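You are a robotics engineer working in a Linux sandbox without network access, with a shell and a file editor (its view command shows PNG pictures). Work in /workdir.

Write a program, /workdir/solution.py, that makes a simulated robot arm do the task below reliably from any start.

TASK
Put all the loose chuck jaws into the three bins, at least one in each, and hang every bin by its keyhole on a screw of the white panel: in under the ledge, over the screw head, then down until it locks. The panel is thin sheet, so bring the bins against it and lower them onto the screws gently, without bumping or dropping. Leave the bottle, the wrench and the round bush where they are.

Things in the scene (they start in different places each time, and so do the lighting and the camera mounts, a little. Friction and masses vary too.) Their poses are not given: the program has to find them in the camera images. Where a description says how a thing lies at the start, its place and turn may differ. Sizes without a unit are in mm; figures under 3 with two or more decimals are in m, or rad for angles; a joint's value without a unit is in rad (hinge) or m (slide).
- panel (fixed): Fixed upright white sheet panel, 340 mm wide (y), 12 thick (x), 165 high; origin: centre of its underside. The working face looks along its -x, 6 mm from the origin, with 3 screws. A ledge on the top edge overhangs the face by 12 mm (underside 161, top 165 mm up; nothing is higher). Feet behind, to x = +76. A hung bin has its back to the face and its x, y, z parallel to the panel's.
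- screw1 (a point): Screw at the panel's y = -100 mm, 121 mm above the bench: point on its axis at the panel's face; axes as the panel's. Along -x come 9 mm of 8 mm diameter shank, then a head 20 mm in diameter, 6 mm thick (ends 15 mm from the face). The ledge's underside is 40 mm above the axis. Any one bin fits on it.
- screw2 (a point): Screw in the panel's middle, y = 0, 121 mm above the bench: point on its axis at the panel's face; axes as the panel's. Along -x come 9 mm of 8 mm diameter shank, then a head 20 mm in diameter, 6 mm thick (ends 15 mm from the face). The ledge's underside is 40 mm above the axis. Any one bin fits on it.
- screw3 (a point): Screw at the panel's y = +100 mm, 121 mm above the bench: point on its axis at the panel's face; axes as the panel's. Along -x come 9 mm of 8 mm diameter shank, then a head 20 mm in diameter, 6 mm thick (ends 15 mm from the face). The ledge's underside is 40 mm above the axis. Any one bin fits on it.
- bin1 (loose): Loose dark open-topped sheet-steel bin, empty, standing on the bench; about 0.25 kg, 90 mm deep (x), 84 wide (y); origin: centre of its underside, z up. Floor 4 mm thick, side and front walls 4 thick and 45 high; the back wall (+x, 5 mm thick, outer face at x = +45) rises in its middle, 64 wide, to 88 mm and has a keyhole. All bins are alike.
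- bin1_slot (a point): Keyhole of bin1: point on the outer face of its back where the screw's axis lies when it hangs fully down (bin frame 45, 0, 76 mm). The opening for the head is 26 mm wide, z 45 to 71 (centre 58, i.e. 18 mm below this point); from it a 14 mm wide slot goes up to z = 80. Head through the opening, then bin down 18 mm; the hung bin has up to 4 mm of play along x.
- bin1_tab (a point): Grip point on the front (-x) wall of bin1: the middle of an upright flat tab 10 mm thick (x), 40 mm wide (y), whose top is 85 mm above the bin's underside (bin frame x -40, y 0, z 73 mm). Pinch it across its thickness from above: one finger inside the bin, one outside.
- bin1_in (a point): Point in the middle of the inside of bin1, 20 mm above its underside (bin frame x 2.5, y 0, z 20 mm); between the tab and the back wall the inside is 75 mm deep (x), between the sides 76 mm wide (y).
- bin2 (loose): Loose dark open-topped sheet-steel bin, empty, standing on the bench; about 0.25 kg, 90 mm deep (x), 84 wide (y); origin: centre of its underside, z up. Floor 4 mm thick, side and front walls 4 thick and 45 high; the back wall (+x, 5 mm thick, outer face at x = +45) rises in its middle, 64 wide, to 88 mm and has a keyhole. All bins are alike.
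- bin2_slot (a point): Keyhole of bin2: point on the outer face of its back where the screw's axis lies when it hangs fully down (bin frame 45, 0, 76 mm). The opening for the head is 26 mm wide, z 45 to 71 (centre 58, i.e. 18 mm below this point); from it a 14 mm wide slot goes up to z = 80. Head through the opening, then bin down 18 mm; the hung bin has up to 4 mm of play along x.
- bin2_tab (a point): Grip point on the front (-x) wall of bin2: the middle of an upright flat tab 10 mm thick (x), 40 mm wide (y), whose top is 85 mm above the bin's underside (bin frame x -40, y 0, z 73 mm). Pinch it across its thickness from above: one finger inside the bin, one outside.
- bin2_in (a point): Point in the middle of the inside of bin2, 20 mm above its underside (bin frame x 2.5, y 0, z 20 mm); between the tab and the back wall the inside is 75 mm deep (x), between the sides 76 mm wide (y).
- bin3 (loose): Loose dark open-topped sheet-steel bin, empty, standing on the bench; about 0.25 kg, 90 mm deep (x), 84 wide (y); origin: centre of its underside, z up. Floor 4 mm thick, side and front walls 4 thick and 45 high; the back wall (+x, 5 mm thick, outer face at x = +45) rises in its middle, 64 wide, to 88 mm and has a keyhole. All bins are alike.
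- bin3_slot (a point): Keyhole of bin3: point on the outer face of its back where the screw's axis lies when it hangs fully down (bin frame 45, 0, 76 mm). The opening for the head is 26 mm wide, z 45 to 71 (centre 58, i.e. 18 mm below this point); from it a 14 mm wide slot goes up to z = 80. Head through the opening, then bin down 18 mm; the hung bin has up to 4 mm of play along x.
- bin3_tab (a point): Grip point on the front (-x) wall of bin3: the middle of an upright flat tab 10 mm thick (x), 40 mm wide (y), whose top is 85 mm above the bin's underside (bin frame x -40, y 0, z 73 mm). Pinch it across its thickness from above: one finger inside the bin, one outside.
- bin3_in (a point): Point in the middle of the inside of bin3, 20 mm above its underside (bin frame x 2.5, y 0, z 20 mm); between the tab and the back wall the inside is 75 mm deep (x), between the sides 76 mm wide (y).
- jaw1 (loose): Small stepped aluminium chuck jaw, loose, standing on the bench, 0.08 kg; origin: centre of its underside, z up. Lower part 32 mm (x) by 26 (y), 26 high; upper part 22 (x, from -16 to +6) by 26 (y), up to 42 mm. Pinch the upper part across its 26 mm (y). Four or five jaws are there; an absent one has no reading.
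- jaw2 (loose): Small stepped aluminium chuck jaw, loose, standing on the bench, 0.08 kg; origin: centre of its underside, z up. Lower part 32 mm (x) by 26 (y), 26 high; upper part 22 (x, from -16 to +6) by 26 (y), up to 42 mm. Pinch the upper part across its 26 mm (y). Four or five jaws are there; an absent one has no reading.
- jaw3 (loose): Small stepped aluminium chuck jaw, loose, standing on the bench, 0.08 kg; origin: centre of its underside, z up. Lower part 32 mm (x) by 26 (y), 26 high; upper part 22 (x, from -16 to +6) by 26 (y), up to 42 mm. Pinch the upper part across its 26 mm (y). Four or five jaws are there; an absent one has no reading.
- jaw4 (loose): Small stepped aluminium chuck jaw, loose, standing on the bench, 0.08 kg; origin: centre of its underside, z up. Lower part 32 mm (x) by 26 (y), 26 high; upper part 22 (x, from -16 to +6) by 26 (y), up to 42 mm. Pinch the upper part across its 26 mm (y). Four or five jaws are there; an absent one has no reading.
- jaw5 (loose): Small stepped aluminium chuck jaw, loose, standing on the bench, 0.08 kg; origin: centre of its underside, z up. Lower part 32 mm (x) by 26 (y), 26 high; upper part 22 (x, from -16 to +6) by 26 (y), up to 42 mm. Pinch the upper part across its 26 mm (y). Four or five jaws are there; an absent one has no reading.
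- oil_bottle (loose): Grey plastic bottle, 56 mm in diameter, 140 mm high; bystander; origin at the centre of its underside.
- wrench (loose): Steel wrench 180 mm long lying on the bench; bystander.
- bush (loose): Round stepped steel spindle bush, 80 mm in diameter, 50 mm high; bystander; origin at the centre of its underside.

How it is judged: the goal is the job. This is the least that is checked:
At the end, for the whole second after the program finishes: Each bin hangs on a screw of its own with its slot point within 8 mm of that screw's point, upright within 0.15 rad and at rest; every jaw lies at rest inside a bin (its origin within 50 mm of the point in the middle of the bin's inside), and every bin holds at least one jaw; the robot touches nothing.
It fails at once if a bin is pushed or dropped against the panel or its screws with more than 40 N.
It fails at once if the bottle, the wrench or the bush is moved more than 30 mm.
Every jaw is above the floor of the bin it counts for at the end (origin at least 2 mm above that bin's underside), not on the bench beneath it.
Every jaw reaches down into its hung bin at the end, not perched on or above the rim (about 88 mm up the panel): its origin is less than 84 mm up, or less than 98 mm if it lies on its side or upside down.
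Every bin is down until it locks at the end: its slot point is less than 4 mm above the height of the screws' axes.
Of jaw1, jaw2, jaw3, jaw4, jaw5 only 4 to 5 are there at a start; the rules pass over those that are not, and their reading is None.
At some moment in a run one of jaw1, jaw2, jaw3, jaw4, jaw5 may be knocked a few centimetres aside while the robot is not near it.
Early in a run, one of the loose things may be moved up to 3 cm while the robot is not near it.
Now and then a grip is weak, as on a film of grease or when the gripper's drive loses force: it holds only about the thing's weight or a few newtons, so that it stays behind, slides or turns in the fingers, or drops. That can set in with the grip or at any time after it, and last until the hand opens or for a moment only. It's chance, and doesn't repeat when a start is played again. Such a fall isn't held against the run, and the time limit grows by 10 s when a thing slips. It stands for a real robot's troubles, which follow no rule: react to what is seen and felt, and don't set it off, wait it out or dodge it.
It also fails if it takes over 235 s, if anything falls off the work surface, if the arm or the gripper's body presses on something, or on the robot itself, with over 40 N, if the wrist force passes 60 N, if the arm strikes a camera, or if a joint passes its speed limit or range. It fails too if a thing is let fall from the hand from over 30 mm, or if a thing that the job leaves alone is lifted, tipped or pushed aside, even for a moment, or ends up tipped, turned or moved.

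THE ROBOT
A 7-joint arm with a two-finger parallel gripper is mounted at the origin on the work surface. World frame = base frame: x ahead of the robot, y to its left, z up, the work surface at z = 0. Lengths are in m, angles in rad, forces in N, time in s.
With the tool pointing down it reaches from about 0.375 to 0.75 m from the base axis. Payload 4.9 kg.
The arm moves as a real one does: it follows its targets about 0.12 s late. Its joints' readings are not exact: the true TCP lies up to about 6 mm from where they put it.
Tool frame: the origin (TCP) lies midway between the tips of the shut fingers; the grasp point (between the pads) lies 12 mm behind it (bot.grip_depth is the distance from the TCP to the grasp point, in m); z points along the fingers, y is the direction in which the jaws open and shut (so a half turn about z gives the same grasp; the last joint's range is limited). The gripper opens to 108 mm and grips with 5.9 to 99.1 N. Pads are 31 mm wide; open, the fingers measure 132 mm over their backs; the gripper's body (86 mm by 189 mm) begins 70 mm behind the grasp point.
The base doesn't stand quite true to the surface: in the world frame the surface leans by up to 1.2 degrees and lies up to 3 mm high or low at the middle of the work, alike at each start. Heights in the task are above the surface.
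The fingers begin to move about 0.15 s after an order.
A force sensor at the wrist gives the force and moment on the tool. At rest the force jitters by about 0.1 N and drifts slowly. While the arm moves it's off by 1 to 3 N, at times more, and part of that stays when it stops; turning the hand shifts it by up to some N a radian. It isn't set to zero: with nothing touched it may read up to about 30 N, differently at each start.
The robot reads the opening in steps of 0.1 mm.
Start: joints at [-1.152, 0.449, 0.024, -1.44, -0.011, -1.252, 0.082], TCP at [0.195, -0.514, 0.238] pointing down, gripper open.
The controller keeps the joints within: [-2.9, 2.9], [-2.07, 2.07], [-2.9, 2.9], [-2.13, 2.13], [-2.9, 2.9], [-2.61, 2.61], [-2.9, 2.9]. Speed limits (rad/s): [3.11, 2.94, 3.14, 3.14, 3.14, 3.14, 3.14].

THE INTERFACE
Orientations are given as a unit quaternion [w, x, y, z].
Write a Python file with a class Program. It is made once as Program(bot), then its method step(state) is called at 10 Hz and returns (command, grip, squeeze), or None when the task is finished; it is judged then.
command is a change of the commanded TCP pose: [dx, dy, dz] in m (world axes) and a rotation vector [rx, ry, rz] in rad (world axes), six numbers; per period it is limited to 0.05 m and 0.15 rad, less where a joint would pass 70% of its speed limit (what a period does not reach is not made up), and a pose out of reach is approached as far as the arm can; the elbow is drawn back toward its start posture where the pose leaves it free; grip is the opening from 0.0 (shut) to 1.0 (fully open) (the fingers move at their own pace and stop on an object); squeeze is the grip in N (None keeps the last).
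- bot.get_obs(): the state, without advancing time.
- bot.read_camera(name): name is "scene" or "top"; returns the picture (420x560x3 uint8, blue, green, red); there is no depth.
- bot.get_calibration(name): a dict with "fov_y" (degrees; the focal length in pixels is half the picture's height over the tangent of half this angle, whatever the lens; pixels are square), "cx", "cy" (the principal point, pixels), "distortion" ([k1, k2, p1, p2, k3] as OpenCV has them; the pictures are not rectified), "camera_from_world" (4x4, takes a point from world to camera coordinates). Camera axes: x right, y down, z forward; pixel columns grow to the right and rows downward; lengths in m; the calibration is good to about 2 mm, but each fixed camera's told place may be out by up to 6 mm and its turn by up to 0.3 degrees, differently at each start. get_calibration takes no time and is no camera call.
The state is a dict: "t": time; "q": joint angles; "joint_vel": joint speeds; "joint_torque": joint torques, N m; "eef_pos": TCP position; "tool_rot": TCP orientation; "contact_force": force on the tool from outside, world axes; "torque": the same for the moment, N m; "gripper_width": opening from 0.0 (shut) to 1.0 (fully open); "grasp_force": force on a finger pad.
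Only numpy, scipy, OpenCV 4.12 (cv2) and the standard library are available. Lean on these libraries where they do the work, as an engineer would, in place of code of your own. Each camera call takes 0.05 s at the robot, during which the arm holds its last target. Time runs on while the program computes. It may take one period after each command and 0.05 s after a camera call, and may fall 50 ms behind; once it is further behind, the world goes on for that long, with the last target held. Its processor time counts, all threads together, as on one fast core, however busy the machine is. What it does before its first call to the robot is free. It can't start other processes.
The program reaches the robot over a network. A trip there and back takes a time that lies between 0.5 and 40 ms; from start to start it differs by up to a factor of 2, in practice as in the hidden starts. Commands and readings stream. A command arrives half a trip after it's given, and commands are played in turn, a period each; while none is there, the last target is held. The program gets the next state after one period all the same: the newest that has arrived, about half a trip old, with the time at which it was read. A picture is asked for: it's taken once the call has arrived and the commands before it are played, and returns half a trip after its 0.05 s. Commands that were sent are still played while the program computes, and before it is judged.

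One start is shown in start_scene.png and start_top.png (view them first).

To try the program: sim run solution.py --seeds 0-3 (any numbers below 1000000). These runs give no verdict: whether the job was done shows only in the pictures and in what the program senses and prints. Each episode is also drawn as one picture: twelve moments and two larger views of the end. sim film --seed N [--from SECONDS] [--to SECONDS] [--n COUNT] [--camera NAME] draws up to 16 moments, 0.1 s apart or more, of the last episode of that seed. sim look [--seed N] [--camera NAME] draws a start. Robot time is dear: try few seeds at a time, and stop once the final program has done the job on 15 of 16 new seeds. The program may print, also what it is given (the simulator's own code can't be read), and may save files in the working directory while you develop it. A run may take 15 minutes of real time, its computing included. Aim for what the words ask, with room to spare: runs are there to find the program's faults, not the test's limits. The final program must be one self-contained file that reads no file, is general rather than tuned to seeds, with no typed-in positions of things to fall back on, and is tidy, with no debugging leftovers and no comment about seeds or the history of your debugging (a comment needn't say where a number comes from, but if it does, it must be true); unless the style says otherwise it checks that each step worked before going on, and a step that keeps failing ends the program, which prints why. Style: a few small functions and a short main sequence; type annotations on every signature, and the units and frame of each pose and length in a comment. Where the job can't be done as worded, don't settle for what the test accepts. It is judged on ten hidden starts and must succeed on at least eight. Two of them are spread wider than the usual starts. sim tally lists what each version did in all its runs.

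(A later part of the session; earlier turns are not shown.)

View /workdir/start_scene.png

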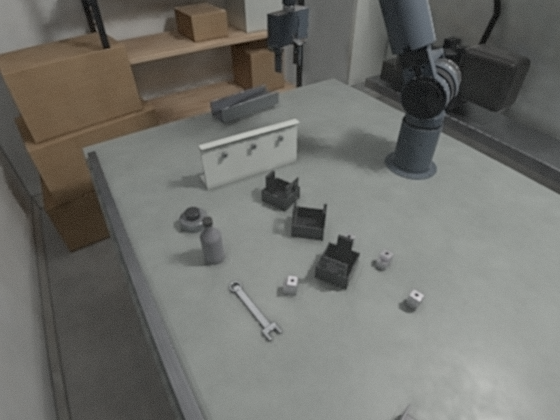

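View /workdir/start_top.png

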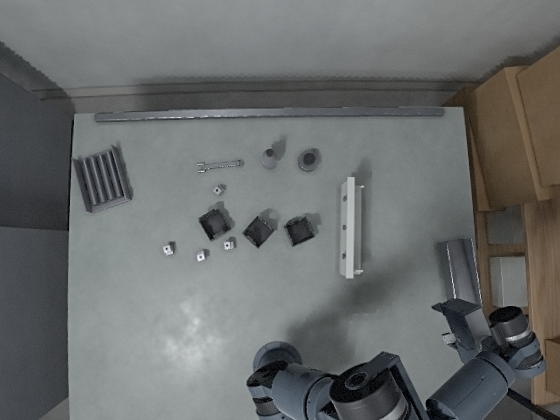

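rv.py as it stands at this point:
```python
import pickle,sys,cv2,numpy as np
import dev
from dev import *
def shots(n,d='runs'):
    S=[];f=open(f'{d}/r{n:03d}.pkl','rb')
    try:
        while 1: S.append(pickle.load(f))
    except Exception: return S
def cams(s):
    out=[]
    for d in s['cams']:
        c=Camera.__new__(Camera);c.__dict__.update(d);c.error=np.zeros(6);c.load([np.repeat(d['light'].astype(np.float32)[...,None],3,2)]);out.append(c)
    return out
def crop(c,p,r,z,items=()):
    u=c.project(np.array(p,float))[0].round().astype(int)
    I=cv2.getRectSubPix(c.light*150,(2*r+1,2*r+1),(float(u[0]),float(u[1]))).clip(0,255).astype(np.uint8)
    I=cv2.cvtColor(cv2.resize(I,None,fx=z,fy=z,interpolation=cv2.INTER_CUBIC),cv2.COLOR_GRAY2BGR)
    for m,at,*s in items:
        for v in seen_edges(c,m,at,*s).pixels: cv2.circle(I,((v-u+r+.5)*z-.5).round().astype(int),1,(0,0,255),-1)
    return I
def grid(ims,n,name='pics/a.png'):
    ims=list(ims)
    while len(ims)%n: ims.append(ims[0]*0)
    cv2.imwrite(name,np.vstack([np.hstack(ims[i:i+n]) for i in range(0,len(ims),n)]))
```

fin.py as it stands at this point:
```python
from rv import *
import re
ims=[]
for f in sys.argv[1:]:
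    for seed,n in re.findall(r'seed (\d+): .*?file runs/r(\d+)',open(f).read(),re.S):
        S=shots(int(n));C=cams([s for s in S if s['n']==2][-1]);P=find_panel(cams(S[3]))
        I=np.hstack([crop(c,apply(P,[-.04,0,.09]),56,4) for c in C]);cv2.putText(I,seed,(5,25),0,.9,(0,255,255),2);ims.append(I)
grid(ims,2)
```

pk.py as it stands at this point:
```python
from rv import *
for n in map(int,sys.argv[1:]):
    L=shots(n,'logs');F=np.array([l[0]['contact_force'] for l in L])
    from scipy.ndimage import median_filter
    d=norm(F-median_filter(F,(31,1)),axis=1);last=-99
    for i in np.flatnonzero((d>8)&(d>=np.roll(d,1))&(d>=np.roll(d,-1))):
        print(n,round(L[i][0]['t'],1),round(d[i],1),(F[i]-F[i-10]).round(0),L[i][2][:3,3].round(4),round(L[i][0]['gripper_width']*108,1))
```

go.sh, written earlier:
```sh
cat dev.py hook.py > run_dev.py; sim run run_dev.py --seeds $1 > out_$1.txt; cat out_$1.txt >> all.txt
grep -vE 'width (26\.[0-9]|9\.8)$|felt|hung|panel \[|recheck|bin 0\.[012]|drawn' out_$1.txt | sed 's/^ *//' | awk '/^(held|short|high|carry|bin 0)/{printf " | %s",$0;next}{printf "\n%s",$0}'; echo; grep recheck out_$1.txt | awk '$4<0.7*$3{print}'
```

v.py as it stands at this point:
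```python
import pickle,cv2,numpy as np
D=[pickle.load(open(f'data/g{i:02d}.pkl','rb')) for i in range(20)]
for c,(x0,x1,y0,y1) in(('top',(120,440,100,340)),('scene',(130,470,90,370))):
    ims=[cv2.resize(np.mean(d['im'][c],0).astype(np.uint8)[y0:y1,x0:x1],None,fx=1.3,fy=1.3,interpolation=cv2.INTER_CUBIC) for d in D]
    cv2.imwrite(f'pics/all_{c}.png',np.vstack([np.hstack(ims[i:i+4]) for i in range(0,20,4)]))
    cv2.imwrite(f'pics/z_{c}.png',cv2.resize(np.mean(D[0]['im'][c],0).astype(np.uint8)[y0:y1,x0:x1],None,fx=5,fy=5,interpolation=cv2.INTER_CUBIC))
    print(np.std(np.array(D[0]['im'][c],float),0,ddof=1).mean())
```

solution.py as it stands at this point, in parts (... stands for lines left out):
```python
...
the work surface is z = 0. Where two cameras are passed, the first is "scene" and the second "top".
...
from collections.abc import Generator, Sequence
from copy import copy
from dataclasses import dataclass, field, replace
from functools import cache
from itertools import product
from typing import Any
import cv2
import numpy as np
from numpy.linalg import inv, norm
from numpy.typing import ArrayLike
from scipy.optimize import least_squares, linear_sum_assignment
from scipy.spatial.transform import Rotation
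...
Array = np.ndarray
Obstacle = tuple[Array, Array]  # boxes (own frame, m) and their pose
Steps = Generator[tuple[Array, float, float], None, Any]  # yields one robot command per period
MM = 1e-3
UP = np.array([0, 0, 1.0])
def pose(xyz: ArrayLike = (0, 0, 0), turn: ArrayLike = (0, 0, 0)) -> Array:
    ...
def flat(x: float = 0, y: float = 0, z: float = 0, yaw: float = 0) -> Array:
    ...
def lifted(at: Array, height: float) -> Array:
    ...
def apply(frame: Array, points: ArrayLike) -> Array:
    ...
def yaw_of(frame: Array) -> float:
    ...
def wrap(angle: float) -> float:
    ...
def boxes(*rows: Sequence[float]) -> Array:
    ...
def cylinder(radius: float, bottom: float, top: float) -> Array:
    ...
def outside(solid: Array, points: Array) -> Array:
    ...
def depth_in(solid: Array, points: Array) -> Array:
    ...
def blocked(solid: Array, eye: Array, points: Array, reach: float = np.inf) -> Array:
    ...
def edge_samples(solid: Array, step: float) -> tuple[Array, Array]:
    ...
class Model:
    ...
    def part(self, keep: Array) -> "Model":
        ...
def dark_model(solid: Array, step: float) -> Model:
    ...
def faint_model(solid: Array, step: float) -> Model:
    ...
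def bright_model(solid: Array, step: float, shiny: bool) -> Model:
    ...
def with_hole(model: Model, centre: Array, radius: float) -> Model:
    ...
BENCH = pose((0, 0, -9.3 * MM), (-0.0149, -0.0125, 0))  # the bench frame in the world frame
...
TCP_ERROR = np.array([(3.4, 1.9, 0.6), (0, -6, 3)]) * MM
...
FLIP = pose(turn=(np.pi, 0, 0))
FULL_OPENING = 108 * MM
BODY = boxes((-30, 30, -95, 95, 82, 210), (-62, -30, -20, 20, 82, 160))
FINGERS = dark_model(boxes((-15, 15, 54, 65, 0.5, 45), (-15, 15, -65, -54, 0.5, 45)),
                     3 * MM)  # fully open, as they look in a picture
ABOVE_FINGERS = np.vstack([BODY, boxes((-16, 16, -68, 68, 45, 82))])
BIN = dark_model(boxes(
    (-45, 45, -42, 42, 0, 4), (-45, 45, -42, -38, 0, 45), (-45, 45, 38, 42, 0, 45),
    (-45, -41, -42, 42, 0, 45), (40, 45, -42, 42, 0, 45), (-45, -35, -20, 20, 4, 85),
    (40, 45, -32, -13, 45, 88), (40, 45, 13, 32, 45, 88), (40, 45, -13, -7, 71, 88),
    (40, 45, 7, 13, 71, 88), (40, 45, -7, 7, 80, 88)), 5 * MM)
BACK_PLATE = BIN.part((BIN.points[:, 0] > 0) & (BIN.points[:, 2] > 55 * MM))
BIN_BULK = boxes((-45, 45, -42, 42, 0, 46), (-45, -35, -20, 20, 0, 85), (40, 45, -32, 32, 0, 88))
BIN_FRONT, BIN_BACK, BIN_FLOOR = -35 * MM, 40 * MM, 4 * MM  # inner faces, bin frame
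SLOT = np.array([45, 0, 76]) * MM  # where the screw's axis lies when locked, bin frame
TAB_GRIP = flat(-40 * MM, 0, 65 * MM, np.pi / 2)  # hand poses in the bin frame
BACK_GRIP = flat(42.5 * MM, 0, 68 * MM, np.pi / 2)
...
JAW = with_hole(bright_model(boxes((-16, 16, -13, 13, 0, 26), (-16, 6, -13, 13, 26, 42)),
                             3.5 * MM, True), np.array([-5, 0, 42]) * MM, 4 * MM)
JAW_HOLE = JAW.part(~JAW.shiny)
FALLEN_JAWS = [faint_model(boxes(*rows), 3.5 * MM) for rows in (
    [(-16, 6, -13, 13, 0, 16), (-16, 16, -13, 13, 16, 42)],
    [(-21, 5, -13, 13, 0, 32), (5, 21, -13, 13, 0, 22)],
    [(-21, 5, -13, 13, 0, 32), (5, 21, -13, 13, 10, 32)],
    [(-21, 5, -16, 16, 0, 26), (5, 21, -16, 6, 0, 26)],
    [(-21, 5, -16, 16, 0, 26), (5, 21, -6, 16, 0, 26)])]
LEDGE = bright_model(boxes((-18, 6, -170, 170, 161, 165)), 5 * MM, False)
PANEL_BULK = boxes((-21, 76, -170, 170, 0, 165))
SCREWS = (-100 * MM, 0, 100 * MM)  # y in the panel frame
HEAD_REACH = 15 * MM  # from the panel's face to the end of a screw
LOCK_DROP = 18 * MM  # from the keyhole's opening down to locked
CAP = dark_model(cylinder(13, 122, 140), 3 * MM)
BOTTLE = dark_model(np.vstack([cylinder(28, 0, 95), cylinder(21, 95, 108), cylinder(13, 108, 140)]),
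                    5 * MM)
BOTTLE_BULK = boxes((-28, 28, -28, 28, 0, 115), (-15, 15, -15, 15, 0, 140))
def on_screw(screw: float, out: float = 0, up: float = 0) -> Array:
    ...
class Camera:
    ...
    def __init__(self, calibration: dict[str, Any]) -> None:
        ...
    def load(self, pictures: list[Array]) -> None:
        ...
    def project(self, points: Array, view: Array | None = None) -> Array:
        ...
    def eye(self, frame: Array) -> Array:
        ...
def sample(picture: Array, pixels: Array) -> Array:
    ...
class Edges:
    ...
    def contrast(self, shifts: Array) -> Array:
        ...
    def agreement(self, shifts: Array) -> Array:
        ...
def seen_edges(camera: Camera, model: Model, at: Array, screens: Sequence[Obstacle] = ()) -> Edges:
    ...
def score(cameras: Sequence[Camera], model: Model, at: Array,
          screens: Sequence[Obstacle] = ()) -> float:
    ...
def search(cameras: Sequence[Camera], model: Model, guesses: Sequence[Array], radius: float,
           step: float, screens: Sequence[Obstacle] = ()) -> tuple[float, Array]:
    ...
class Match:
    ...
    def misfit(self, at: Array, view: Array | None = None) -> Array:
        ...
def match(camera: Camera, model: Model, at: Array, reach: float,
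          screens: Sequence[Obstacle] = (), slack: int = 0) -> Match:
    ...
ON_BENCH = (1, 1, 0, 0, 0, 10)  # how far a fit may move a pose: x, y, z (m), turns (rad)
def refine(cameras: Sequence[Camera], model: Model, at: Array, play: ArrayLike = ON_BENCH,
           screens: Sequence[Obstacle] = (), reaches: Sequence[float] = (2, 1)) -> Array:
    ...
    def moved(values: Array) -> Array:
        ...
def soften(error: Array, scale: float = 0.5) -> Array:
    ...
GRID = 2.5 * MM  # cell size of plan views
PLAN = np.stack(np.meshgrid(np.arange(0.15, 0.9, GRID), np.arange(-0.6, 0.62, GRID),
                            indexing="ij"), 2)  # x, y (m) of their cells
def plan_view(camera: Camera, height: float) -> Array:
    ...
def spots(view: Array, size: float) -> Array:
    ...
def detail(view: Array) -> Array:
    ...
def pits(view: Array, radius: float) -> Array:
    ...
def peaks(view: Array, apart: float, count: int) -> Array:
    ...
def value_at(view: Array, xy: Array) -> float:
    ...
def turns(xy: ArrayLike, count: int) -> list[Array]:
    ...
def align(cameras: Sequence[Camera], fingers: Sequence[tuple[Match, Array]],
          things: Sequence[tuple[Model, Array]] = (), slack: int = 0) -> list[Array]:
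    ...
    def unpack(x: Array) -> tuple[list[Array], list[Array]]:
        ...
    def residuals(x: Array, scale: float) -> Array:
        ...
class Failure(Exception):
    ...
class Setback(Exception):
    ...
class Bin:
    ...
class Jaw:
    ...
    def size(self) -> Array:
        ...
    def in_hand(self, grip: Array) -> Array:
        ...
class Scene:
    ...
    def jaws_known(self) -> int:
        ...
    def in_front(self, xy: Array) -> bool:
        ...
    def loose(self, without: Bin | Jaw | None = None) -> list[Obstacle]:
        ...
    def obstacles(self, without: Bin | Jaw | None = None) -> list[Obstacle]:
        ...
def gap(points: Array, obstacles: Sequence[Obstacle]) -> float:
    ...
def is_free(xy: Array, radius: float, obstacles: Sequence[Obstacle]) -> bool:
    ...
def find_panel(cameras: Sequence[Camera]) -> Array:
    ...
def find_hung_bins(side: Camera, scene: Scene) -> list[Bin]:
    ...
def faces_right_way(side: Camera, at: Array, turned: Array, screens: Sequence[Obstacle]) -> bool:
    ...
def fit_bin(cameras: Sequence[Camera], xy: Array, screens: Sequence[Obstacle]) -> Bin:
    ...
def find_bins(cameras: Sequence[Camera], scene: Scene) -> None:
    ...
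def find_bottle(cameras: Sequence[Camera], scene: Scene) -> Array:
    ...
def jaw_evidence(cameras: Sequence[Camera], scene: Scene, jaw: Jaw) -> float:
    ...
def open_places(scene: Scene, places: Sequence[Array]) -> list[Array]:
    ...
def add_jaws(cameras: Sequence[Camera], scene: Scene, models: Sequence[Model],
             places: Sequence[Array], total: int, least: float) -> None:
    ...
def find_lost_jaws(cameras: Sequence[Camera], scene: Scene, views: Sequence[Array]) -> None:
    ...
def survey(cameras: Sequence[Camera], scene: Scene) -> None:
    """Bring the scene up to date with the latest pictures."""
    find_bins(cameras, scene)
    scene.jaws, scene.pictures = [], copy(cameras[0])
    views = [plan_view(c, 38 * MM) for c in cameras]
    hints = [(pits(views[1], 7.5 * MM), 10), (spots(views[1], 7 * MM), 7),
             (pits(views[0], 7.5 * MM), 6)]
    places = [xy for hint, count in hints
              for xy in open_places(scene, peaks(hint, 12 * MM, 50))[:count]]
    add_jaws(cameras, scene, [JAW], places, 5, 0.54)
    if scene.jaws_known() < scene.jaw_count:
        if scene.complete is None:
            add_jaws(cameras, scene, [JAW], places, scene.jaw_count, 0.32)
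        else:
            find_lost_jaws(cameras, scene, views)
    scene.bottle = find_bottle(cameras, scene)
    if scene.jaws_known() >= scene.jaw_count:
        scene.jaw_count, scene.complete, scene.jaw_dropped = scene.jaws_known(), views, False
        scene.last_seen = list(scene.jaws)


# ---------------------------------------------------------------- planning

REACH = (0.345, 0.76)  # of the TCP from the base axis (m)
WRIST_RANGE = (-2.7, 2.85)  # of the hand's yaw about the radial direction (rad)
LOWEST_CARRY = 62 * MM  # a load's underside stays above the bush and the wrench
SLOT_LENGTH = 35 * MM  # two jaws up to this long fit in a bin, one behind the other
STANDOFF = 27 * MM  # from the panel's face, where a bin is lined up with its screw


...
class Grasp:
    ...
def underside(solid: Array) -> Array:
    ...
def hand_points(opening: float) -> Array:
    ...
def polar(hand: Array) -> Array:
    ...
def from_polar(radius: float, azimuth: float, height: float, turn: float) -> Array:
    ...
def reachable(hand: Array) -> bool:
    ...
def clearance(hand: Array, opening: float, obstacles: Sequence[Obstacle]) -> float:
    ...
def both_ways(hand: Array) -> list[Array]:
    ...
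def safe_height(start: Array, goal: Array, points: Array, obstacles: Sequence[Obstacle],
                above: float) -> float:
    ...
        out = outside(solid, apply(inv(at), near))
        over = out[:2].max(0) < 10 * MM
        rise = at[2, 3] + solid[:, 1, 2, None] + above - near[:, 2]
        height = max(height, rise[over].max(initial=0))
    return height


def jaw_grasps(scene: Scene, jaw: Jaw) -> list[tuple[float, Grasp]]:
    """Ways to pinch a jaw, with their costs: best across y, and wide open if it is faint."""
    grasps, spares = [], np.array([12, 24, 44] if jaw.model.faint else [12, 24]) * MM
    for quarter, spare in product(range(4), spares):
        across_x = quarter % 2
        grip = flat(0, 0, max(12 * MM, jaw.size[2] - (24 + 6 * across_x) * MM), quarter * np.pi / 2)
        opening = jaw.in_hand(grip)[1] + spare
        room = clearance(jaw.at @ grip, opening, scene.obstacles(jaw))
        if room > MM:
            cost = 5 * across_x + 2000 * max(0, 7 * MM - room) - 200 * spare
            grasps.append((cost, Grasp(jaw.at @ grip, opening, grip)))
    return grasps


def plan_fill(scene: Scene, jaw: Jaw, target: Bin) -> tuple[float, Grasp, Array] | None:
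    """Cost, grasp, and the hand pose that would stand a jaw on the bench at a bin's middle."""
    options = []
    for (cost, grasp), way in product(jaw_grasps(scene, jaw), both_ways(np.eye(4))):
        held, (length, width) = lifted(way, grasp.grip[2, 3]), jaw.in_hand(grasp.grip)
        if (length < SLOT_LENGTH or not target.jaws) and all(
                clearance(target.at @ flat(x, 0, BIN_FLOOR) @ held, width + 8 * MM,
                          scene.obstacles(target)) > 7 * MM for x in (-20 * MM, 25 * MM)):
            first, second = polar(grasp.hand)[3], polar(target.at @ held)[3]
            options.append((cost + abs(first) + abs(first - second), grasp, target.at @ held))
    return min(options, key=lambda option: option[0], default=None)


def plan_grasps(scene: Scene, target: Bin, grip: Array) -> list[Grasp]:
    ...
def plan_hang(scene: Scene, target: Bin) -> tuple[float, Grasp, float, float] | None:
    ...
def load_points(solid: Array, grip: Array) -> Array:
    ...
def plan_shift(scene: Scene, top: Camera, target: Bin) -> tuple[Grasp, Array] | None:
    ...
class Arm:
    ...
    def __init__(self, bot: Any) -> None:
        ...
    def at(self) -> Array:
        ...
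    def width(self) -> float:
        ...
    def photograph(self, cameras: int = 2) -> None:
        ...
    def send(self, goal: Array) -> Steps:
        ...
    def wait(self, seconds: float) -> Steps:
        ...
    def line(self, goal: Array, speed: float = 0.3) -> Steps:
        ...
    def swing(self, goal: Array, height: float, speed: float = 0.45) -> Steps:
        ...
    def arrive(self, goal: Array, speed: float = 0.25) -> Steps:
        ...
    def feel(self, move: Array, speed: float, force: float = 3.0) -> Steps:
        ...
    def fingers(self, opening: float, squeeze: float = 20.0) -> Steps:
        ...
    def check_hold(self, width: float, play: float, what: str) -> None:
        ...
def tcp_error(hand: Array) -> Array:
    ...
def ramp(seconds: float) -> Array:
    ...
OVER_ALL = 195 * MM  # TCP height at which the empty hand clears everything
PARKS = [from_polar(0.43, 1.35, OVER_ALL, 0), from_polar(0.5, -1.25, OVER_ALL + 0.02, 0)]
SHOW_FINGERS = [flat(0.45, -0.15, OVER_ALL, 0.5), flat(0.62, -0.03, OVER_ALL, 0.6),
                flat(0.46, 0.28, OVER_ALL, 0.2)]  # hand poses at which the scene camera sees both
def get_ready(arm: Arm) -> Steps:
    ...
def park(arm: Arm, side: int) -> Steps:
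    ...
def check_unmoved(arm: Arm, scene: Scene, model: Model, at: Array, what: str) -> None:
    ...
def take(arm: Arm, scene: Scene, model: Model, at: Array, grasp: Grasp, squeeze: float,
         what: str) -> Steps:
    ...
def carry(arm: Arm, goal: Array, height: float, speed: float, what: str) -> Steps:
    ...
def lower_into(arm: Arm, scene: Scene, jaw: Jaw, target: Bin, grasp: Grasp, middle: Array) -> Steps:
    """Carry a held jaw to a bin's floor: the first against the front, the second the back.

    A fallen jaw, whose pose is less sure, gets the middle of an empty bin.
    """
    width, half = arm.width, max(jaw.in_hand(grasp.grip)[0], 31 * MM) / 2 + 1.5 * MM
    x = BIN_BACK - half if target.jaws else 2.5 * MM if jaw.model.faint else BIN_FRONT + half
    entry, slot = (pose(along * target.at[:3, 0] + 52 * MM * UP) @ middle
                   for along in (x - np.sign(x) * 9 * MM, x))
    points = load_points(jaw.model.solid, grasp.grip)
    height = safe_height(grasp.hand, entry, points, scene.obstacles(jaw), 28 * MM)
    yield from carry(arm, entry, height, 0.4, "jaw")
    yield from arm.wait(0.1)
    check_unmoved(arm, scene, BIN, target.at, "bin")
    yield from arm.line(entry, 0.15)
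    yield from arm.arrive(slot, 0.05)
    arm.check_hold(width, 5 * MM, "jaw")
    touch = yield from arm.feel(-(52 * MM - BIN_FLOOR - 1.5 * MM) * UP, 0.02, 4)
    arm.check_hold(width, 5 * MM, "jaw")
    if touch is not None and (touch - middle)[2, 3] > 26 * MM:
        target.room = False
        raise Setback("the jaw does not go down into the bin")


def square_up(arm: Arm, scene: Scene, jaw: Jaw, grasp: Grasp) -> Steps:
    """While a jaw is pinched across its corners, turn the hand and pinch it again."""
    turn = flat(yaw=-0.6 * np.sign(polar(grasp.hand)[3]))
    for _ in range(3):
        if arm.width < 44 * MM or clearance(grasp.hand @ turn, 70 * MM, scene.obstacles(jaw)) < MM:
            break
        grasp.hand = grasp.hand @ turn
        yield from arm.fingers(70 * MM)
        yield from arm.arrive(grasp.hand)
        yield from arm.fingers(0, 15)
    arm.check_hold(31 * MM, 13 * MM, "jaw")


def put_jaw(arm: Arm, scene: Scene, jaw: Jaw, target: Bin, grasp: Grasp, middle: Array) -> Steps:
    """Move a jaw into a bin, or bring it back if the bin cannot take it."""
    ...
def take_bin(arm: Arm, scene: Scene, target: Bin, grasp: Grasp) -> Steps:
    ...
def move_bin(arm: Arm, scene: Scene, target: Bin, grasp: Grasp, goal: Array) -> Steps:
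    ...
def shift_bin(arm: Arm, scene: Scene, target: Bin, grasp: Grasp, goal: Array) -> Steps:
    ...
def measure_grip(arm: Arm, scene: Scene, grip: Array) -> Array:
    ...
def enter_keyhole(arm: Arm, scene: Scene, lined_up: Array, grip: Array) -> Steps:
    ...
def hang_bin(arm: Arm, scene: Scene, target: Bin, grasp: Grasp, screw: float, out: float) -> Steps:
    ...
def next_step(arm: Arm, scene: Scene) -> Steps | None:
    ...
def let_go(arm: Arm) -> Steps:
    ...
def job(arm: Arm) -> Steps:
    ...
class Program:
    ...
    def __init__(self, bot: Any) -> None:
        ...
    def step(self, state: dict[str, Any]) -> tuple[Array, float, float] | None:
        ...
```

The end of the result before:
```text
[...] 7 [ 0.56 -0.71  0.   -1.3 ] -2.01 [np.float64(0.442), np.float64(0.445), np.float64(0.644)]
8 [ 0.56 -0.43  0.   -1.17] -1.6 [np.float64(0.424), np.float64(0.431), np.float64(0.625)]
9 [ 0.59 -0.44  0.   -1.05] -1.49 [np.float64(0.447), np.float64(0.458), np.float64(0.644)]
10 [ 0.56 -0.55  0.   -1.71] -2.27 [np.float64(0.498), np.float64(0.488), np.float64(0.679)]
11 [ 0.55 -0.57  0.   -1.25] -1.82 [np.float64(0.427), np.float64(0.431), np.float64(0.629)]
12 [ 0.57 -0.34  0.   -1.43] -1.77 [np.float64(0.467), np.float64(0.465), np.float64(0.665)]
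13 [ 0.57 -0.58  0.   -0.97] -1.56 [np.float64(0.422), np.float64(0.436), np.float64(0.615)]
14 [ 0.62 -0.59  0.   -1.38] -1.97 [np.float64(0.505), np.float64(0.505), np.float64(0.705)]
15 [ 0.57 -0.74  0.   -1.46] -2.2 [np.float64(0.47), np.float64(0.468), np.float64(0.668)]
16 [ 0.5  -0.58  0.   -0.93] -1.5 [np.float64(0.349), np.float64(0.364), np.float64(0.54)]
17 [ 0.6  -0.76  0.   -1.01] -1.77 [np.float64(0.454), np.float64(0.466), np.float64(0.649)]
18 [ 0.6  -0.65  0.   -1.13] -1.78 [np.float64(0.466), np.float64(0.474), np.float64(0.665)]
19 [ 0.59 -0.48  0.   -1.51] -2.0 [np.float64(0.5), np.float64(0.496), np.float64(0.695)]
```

```bash
cd /workdir; export OMP_NUM_THREADS=1 OPENBLAS_NUM_THREADS=1; cat > t31.py <<'E'
from rv import *
for n in range(1,24):
    L=[l for l in shots(n,'logs') if l[2][2,3]<.14]
    if L:
        l=min(L,key=lambda l:polar(l[2])[0]);print(n,polar(l[2]).round(3),np.round(l[0]['q'],2))
E
python3 t31.py; cat dev.py > probe2.py; cat >> probe2.py <<'E'
def job(arm):
    for r,z,sp in((.42,.2,.3),(.40,.128,.25),(.37,.128,.1),(.345,.128,.1),(.32,.128,.1),(.30,.128,.1),(.32,.128,.007),(.32,.108,.007),(.32,.2,.3),(.45,.2,.3),(.32,.19,.25),(.32,.128,.12),(.32,.2,.3),(.5,.2,.3),(.35,.1,.3),(.35,.06,.2)):
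        g=from_polar(r,-1.3,z,.9);e=0;f0=arm.state['contact_force'];f=0
        for c in arm.line(g,sp):
            yield c
            e=max(e,norm((arm.at-arm.target)[:3,3]));f=max(f,norm(arm.state['contact_force']-f0))
        yield from arm.wait(.3)
        d=inv(arm.at)@g;print(r,z,(d[:3,3]/MM).round(1),round(norm(d[:3,:3]-np.eye(3)),3),np.round(arm.state['q'],2),round(e/MM,1),round(f,1))
E
sim run probe2.py --seeds 301
```

```text
1 [ 0.392 -0.474  0.125  0.205] [-0.28  0.3  -0.1  -2.06  0.02 -0.77 -0.12]
2 [ 0.436 -0.533  0.113 -0.075] [-0.3   0.4  -0.17 -1.92  0.08 -0.82  0.1 ]
3 [0.425 0.316 0.077 0.681] [ 0.39  0.39  0.05 -2.03 -0.06 -0.72 -0.52]
4 [ 0.375 -0.059  0.128  0.332] [ 0.23  0.29 -0.2  -2.09  0.06 -0.75 -0.29]
5 [ 0.439 -0.311  0.128  0.001] [-0.01  0.41 -0.25 -1.91  0.12 -0.82 -0.01]
6 [ 0.415 -0.069  0.128  0.047] [ 0.42  0.46 -0.5  -1.91  0.28 -0.82 -0.2 ]
7 [ 0.358 -0.373  0.128  0.409] [ 0.24  0.4  -0.62 -2.04  0.32 -0.78 -0.6 ]
8 [ 0.415 -0.069  0.128  0.047] [ 0.42  0.46 -0.5  -1.91  0.28 -0.82 -0.2 ]
9 [ 0.436 -0.017  0.131  0.239] [ 0.16  0.37 -0.09 -1.95  0.02 -0.81 -0.15]
10 [ 0.461  1.086  0.135 -0.692] [ 1.29  0.47 -0.17 -1.83  0.08 -0.85  0.83]
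11 [ 0.456 -0.236  0.075 -1.428] [ 0.09  0.57 -0.3  -1.89  0.23 -0.71  1.32]
12 [0.585 0.681 0.027 0.005] [ 0.51  1.53  1.66 -0.33 -1.53 -2.45  0.21]
13 [ 0.441 -0.509  0.132  0.064] [-0.36  0.36 -0.06 -1.95  0.02 -0.82  0.02]
14 [0.459 1.003 0.061 1.577] [ 1.61  0.92  0.   -1.82 -0.79 -1.22 -0.35]
15 [ 0.456 -0.235  0.074 -1.432] [ 0.09  0.57 -0.3  -1.89  0.23 -0.71  1.32]
16 [ 0.442  1.139  0.132 -0.426] [ 1.35  0.46 -0.19 -1.89  0.09 -0.81  0.52]
17 [ 0.441 -0.509  0.132  0.064] [-0.36  0.36 -0.06 -1.95  0.02 -0.82  0.02]
18 [ 0.409 -0.304  0.128  0.223] [ 0.22  0.48 -0.56 -1.91  0.32 -0.83 -0.42]
19 [ 0.382 -0.138  0.128  0.427] [ 0.16  0.3  -0.21 -2.07  0.07 -0.76 -0.38]
20 [0.43  0.398 0.033 0.881] [ 0.61  0.52 -0.13 -2.01  0.08 -0.61 -0.85]
21 [ 0.368 -0.23   0.128  0.102] [ 0.23  0.35 -0.43 -2.06  0.19 -0.76 -0.18]
22 [ 0.51   0.821  0.14  -0.118] [ 0.9   0.53 -0.09 -1.68  0.03 -0.93  0.22]
23 [0.609 0.858 0.134 0.049] [ 0.81  0.69  0.13 -1.38 -0.12 -1.08  0.09]
seed 301: ran (23.12 s)
  peaks (forces smoothed over 0.04 s; joint_speed as a share of its limit): {'wrist_N': 1.42, 'joint_speed': 0.26}
  printed:
    0.42 0.2 [ 0.   0.3 -0.6] 0.002 [-1.23  0.2   0.02 -1.92  0.   -1.   -0.81] 19.4 1.9
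    0.4 0.128 [-0.2  0.1 -0.3] 0.001 [-1.17  0.29 -0.04 -2.06  0.03 -0.77 -0.83] 28.8 1.7
    0.37 0.128 [-0.7  0.  -0.4] 0.003 [-1.06  0.26 -0.16 -2.11  0.07 -0.75 -0.87] 11.0 1.4
    0.345 0.128 [-0.4 -0.1  0. ] 0.002 [-0.85  0.29 -0.4  -2.12  0.18 -0.74 -0.96] 9.5 0.8
    0.32 0.128 [-0.4  0.1  0.1] 0.001 [-0.6   0.36 -0.69 -2.13  0.35 -0.75 -1.12] 9.8 1.2
    0.3 0.128 [-0.2 -0.1  0.2] 0.001 [-0.42  0.47 -0.95 -2.13  0.55 -0.79 -1.32] 8.6 0.8
    0.32 0.128 [ 0.   0.1 -0. ] 0.0 [-0.47  0.49 -0.92 -2.08  0.56 -0.81 -1.33] 1.3 0.8
    0.32 0.108 [ 0.   0.1 -0. ] 0.0 [-0.52  0.53 -0.88 -2.1   0.61 -0.76 -1.39] 1.2 0.7
    0.32 0.2 [ 0.3 -0.1  0.4] 0.002 [-0.29  0.42 -1.11 -1.97  0.46 -1.01 -1.21] 30.1 2.1
    0.45 0.2 [ 0.   0.  -0.2] 0.0 [-0.7   0.52 -0.75 -1.68  0.4  -1.09 -1.17] 35.6 1.9
    0.32 0.19 [-0.5  0.3 -0.2] 0.001 [-0.48  0.23 -0.77 -2.04  0.21 -0.93 -0.96] 29.8 2.6
    0.32 0.128 [0.2 0.2 0. ] 0.001 [-0.57  0.38 -0.74 -2.12  0.38 -0.76 -1.15] 13.9 1.0
    0.32 0.2 [-0.1 -0.3  0.3] 0.001 [-0.39  0.26 -0.88 -2.01  0.25 -0.96 -1.  ] 27.4 1.6
    0.5 0.2 [ 0.2 -0.4 -0.1] 0.001 [-0.87  0.52 -0.53 -1.57  0.3  -1.11 -1.07] 41.6 2.2
    0.35 0.1 [-0.4  0.5 -0.3] 0.001 [-0.78  0.4  -0.51 -2.11  0.32 -0.68 -1.11] 36.0 2.2
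    0.35 0.06 [0.1 0.  0. ] 0.001 [-0.78  0.53 -0.55 -2.12  0.5  -0.6  -1.29] 17.2 1.5
    Done: every bin hangs on its screw with its jaws.
seed 301 drawn, picture: /workdir/pics/film_67_301.png
1 run
```

```bash
cd /workdir; export OMP_NUM_THREADS=1 OPENBLAS_NUM_THREADS=1; cat > e18.py <<'E'
exec(open('ed.py').read())
rep("REACH = (0.345, 0.76)","REACH = (0.3, 0.76)")
between('def jaw_grasps','def plan_fill','''def jaw_grasps(scene: Scene, jaw: Jaw) -> list[tuple[float, Grasp]]:
    """Ways to pinch a jaw, with their costs.

    The pictures do not always show which way a standing jaw's step faces. Coming down on the
    middle of its top and pinching along x centres it in the hand either way, so that is preferred.
    """
    grasps, spares = [], np.array([12, 24, 44] if jaw.model.faint else [12, 22]) * MM
    for quarter, spare in product(range(4), spares):
        along_x = quarter % 2 == 1
        grip = flat(0, 0, max(12 * MM, jaw.size[2] - 28 * MM), quarter * np.pi / 2)
        aside = 5 * MM * (along_x and jaw.model is JAW)
        hand, opening = jaw.at @ flat(-aside) @ grip, jaw.in_hand(grip)[1] + 2 * aside + spare
        room = clearance(hand, opening, scene.obstacles(jaw))
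        if room > MM:
            cost = 10 * (along_x == jaw.model.faint) + 2000 * max(0, 6 * MM - room) - 200 * spare
            grasps.append((cost, Grasp(hand, opening, grip)))
    return grasps


''')
rep("width, half = arm.width, max(jaw.in_hand(grasp.grip)[0], 31 * MM) / 2 + 1.5 * MM","width, length = arm.width, jaw.in_hand(grasp.grip)[0]\n    half = 20.5 * MM if length < 28 * MM else length / 2 + 1.5 * MM  # from the wall to the hand")
between('def square_up','''        grasp.hand = grasp.hand @ turn''','''def square_up(arm: Arm, scene: Scene, jaw: Jaw, grasp: Grasp) -> Steps:
    """While a jaw is pinched across its corners or the wrong sides, turn and pinch it again."""
    way = -np.sign(polar(grasp.hand)[3])
    for _ in range(3):
        too_thin = jaw.model is JAW and 20 * MM < arm.width < jaw.in_hand(grasp.grip)[1] - 4 * MM
        turn = flat(yaw=way * (np.pi / 2 if too_thin else 0.6))
        if (not too_thin and arm.width < 44 * MM
                or clearance(grasp.hand @ turn, 70 * MM, scene.obstacles(jaw)) < MM):
            break
''')
save()
E
python3 e18.py; sh go.sh 300-301; grep -E 'width|again' out_300-301.txt | xargs; python3 fin.py out_300-301.txt
```

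View /workdir/pics/a.png

```text

seed 300: ran (157.97 s, 13.68 s of it while the program computed)
peaks (forces smoothed over 0.04 s; joint_speed as a share of its limit): {'wrist_N': 28.8, 'joint_speed': 0.34}
printed:
file runs/r025.pkl | bin 0.6 [ 0.544 -0.015] | bin 0.59 [0.633 0.246] | bin 0.57 [0.583 0.119]
bottle [(0.95, 0.728, 0.055), (0.95, 0.728, 0.055), (0.46, 0.598, 0.37), (0.27, 0.783, -0.145)]
cams [array([-0.6,  0.2,  0.4, -0.1, -0.1, -0.2]), array([ 0.2,  0.3, -0.3, -0.3,  0.2, -0.1])] [(76, 0.13), (73, 0.18), (68, 0.11)]
13.8 put_jaw [0, 0, 0] 5
width 32.1
28.2 put_jaw [0, 1, 0] 5
width 32.1
33 s: the jaw is not held properly (opening 15.6 mm)
37.3 put_jaw [0, 1, 0] 5
width 32.1
52.0 put_jaw [0, 2, 0] 5
width 32.1
66.8 put_jaw [1, 2, 0] 5
width 32.1
81.4 put_jaw [2, 2, 0] 5
width 32.1
95.3 hang_bin [2, 2, 1] 5 | carry height 0.127 0.034 [ 0.56  0.04  0.06 -0.39] | held 0.68 [-0.  -0.5  0. ] 144 | short -2.3 | high -0.6
113.7 hang_bin [2, 2, 1] 5 | carry height 0.127 0.034 [ 0.63  0.22  0.06 -1.28] | held 0.59 [-0.   2.2 -0. ] 110 | short -2.1 | high -0.2
134.1 hang_bin [1, 2, 2] 5 | carry height 0.225 0.034 [0.66 0.42 0.06 0.56] | held 0.38 [-0. -1.  0.] 112 | short -2.2 | high 0.0
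Done: every bin hangs on its screw with its jaws.
seed 301: ran (133.17 s, 13.82 s of it while the program computed)
peaks (forces smoothed over 0.04 s; joint_speed as a share of its limit): {'wrist_N': 8.02, 'joint_speed': 0.41}
printed:
file runs/r024.pkl | bin 0.63 [ 0.599 -0.115] | bin 0.59 [0.406 0.122] | bin 0.49 [0.554 0.032] | bin 0.49 [0.554 0.032]
jaw 0.6 0 [0.395 0.265]
jaw 0.42 0 [ 0.786 -0.11 ]
jaw 0.4 0 [ 0.789 -0.107]
bottle [(0.88, 0.728, 0.045), (0.87, 0.728, 0.042), (0.31, 0.178, -0.605), (0.28, 0.77, -0.1)]
cams [array([ 0.3,  0. , -0.3, -0.9,  0.7,  0.4]), array([ 1.2,  0.3, -0.5, -0.6,  1. , -0.5])] [(76, 0.22), (70, 0.26), (68, 0.15)]
13.6 put_jaw [0, 0, 0] 4
width 32.1
jaw 0.4 0 [ 0.79  -0.107]
29.1 put_jaw [1, 0, 0] 4
width 32.1
jaw 0.39 0 [ 0.79  -0.107]
44.9 put_jaw [2, 0, 0] 4
width 32.1
jaw 0.41 0 [ 0.79  -0.107]
59.0 put_jaw [2, 1, 0] 4
width 32.1
jaw 0.4 0 [ 0.791 -0.106]
73.8 hang_bin [2, 1, 1] 4 | carry height 0.127 0.034 [ 0.58 -0.15  0.06  0.86] | held 0.51 [ 0.  -1.8  0. ] 154 | short 1.6 | high -0.7
jaw 0.4 0 [ 0.79  -0.107]
92.2 hang_bin [2, 1, 1] 4 | carry height 0.127 0.034 [0.52 0.07 0.06 1.41] | held 0.23 [ 0.  -2.2  0. ] 74 | short 1.1 | high -0.6
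jaw 0.39 0 [ 0.79  -0.107]
110.8 hang_bin [2, 1, 1] 4 | carry height 0.215 0.034 [0.43 0.2  0.06 0.09] | held 0.57 [0.  3.5 0. ] 129 | short 2.0 | high -0.2
jaw 0.39 0 [ 0.79  -0.107]
Done: every bin hangs on its screw with its jaws.
2 run
       recheck jaw 0.38 0.17
width 32.1 width 32.1 width 32.1 width 32.1 width 32.1 width 32.1 width 9.8 width 9.8 width 9.8 width 32.1 width 32.1 width 32.1 width 32.1 width 9.8 width 9.8 width 9.8
   panel [0.05, 0.07, 0.09, 0.12, 0.74]
   panel [0.03, 0.05, 0.05, 0.28, 0.68]
```

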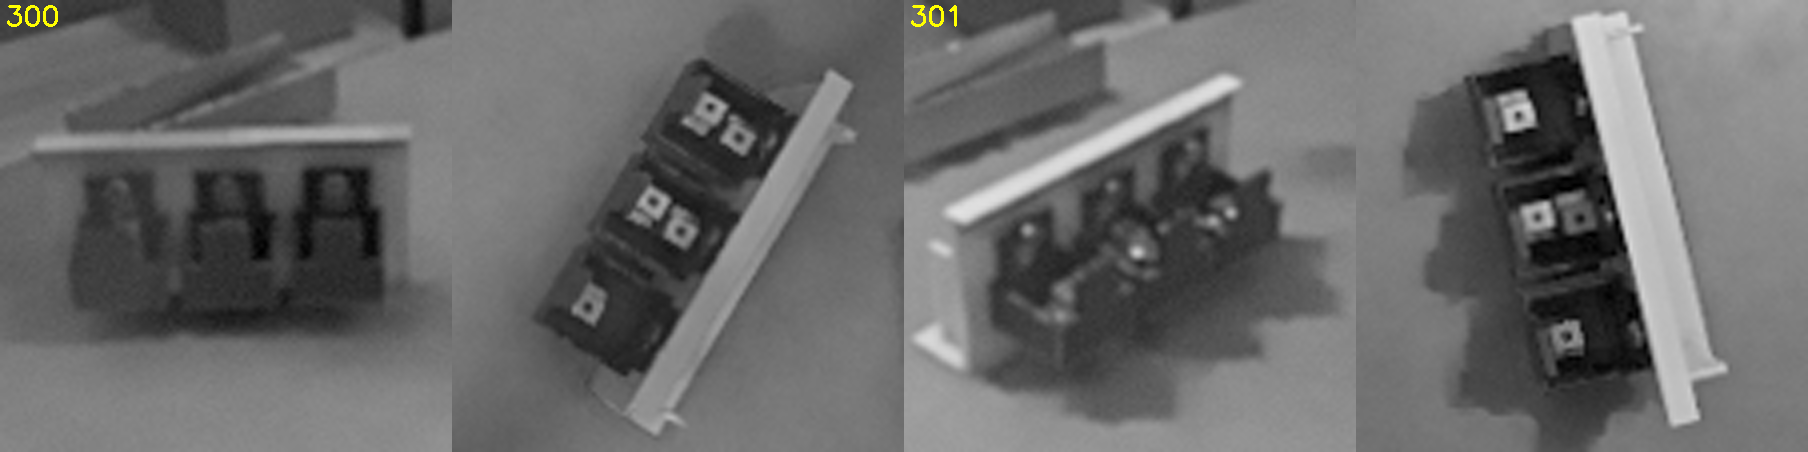

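```bash
cd /workdir; export OMP_NUM_THREADS=1 OPENBLAS_NUM_THREADS=1; sed -i 's/places, 5, 0.54)/places, 5, 0.51)/' dev.py; python3 pk.py 25 24 21; grep felt out_300-301.txt | head -8; cat > t32.py <<'E'
from rv import *
import io,contextlib
from multiprocessing import Pool
def f(i):
  with contextlib.redirect_stdout(io.StringIO()) as o:
    if i<20:
        d=pickle.load(open(f'data/g{i:02d}.pkl','rb'))
        C=[Camera(d['cal'][c]) for c in('scene','top')]
        for c,n in zip(C,('scene','top')): c.load(d['im'][n][:2])
        sc=Scene(*align(C,[],[(LEDGE,find_panel(C))],slack=8));survey(C,sc)
    else:
        S=[s for s in shots(i-2) if s['n']==2];C=cams(S[0])
        sc=Scene(refine(C,LEDGE,find_panel(C)));survey(C,sc)
  return sc.panel,sc.bottle,[b.at for b in sc.bins],[j.at for j in sc.jaws]
R=Pool(4).map(f,[*range(20),20,21,22,24,25]);pickle.dump(R,open('lay.pkl','wb'))
from scipy.spatial.distance import pdist,cdist
for k,n in((2,'bin'),(3,'jaw')):
    P=np.array([polar(a) for r in R for a in r[k]]);print(n,P.min(0).round(2),P.max(0).round(2),min(pdist([a[:2,3] for a in r[k]]).min() for r in R))
print('bin-jaw',min(cdist([a[:2,3] for a in r[2]],[a[:2,3] for a in r[3]]).min() for r in R))
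print('bin-bottle',min(norm((a-r[1])[:2,3]) for r in R for a in r[2]))
print('bin-panel',sorted(round(gap(a[None,:3,3],[(PANEL_BULK,r[0])]),3) for r in R for a in r[2])[:5])
print('bottle-panel',sorted(round(gap(r[1][None,:3,3],[(PANEL_BULK,r[0])]),3) for r in R)[:5])
E
python3 t32.py
```

```text
25 91.5 29.2 [-6.  1. 29.] [0.5966 0.1266 0.0217] 32.1
25 127.7 8.1 [4. 7. 1.] [ 0.3872 -0.288   0.128 ] 9.8
21 123.5 27.3 [-2.  4. 29.] [0.4095 0.0044 0.0661] 9.8
       felt [-0.2, 0.2, 0.2, -0.1, -0.2, 26.8] 28.9 44.3 max before 0.3
       felt [-0.2, 0.2, 0.3, 0.3, -0.3, 3.7] 4.8 23.3 max before 0.4
       felt [0.0, 0.2, 0.1, 0.1, 2.0, 5.4] 7.9 18.6 max before 0.6
       felt [-0.0, 0.0, -0.1, -0.1, 2.5, 6.6] 8.0 23.2 max before 0.3
       felt [0.4, 0.5, 0.4, 0.4, 0.2, 3.5] 6.5 18.2 max before 0.5
       felt [-0.4, -0.0, 0.0, -0.2, 2.8, 5.7] 5.4 23.3 max before 0.5
       felt [-0.3, -0.3, -0.2, -0.1, 0.6, 3.1] 5.3 18.0 max before 0.5
       felt [0.2, -0.0, 0.1, 0.4, 2.1, 6.2] 7.0 19.5 max before 0.4
bin [ 0.42 -0.26  0.   -3.01] [0.71 0.45 0.   3.01] 0.13160089133762806
jaw [ 0.42  0.14  0.   -3.08] [0.76 0.88 0.   3.13] 0.04552459003939239
bin-jaw 0.09166568778612358
bin-bottle 0.11240392483028416
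bin-panel [np.float64(0.07), np.float64(0.097), np.float64(0.115), np.float64(0.116), np.float64(0.117)]
bottle-panel [np.float64(0.134), np.float64(0.183), np.float64(0.184), np.float64(0.262), np.float64(0.282)]
```

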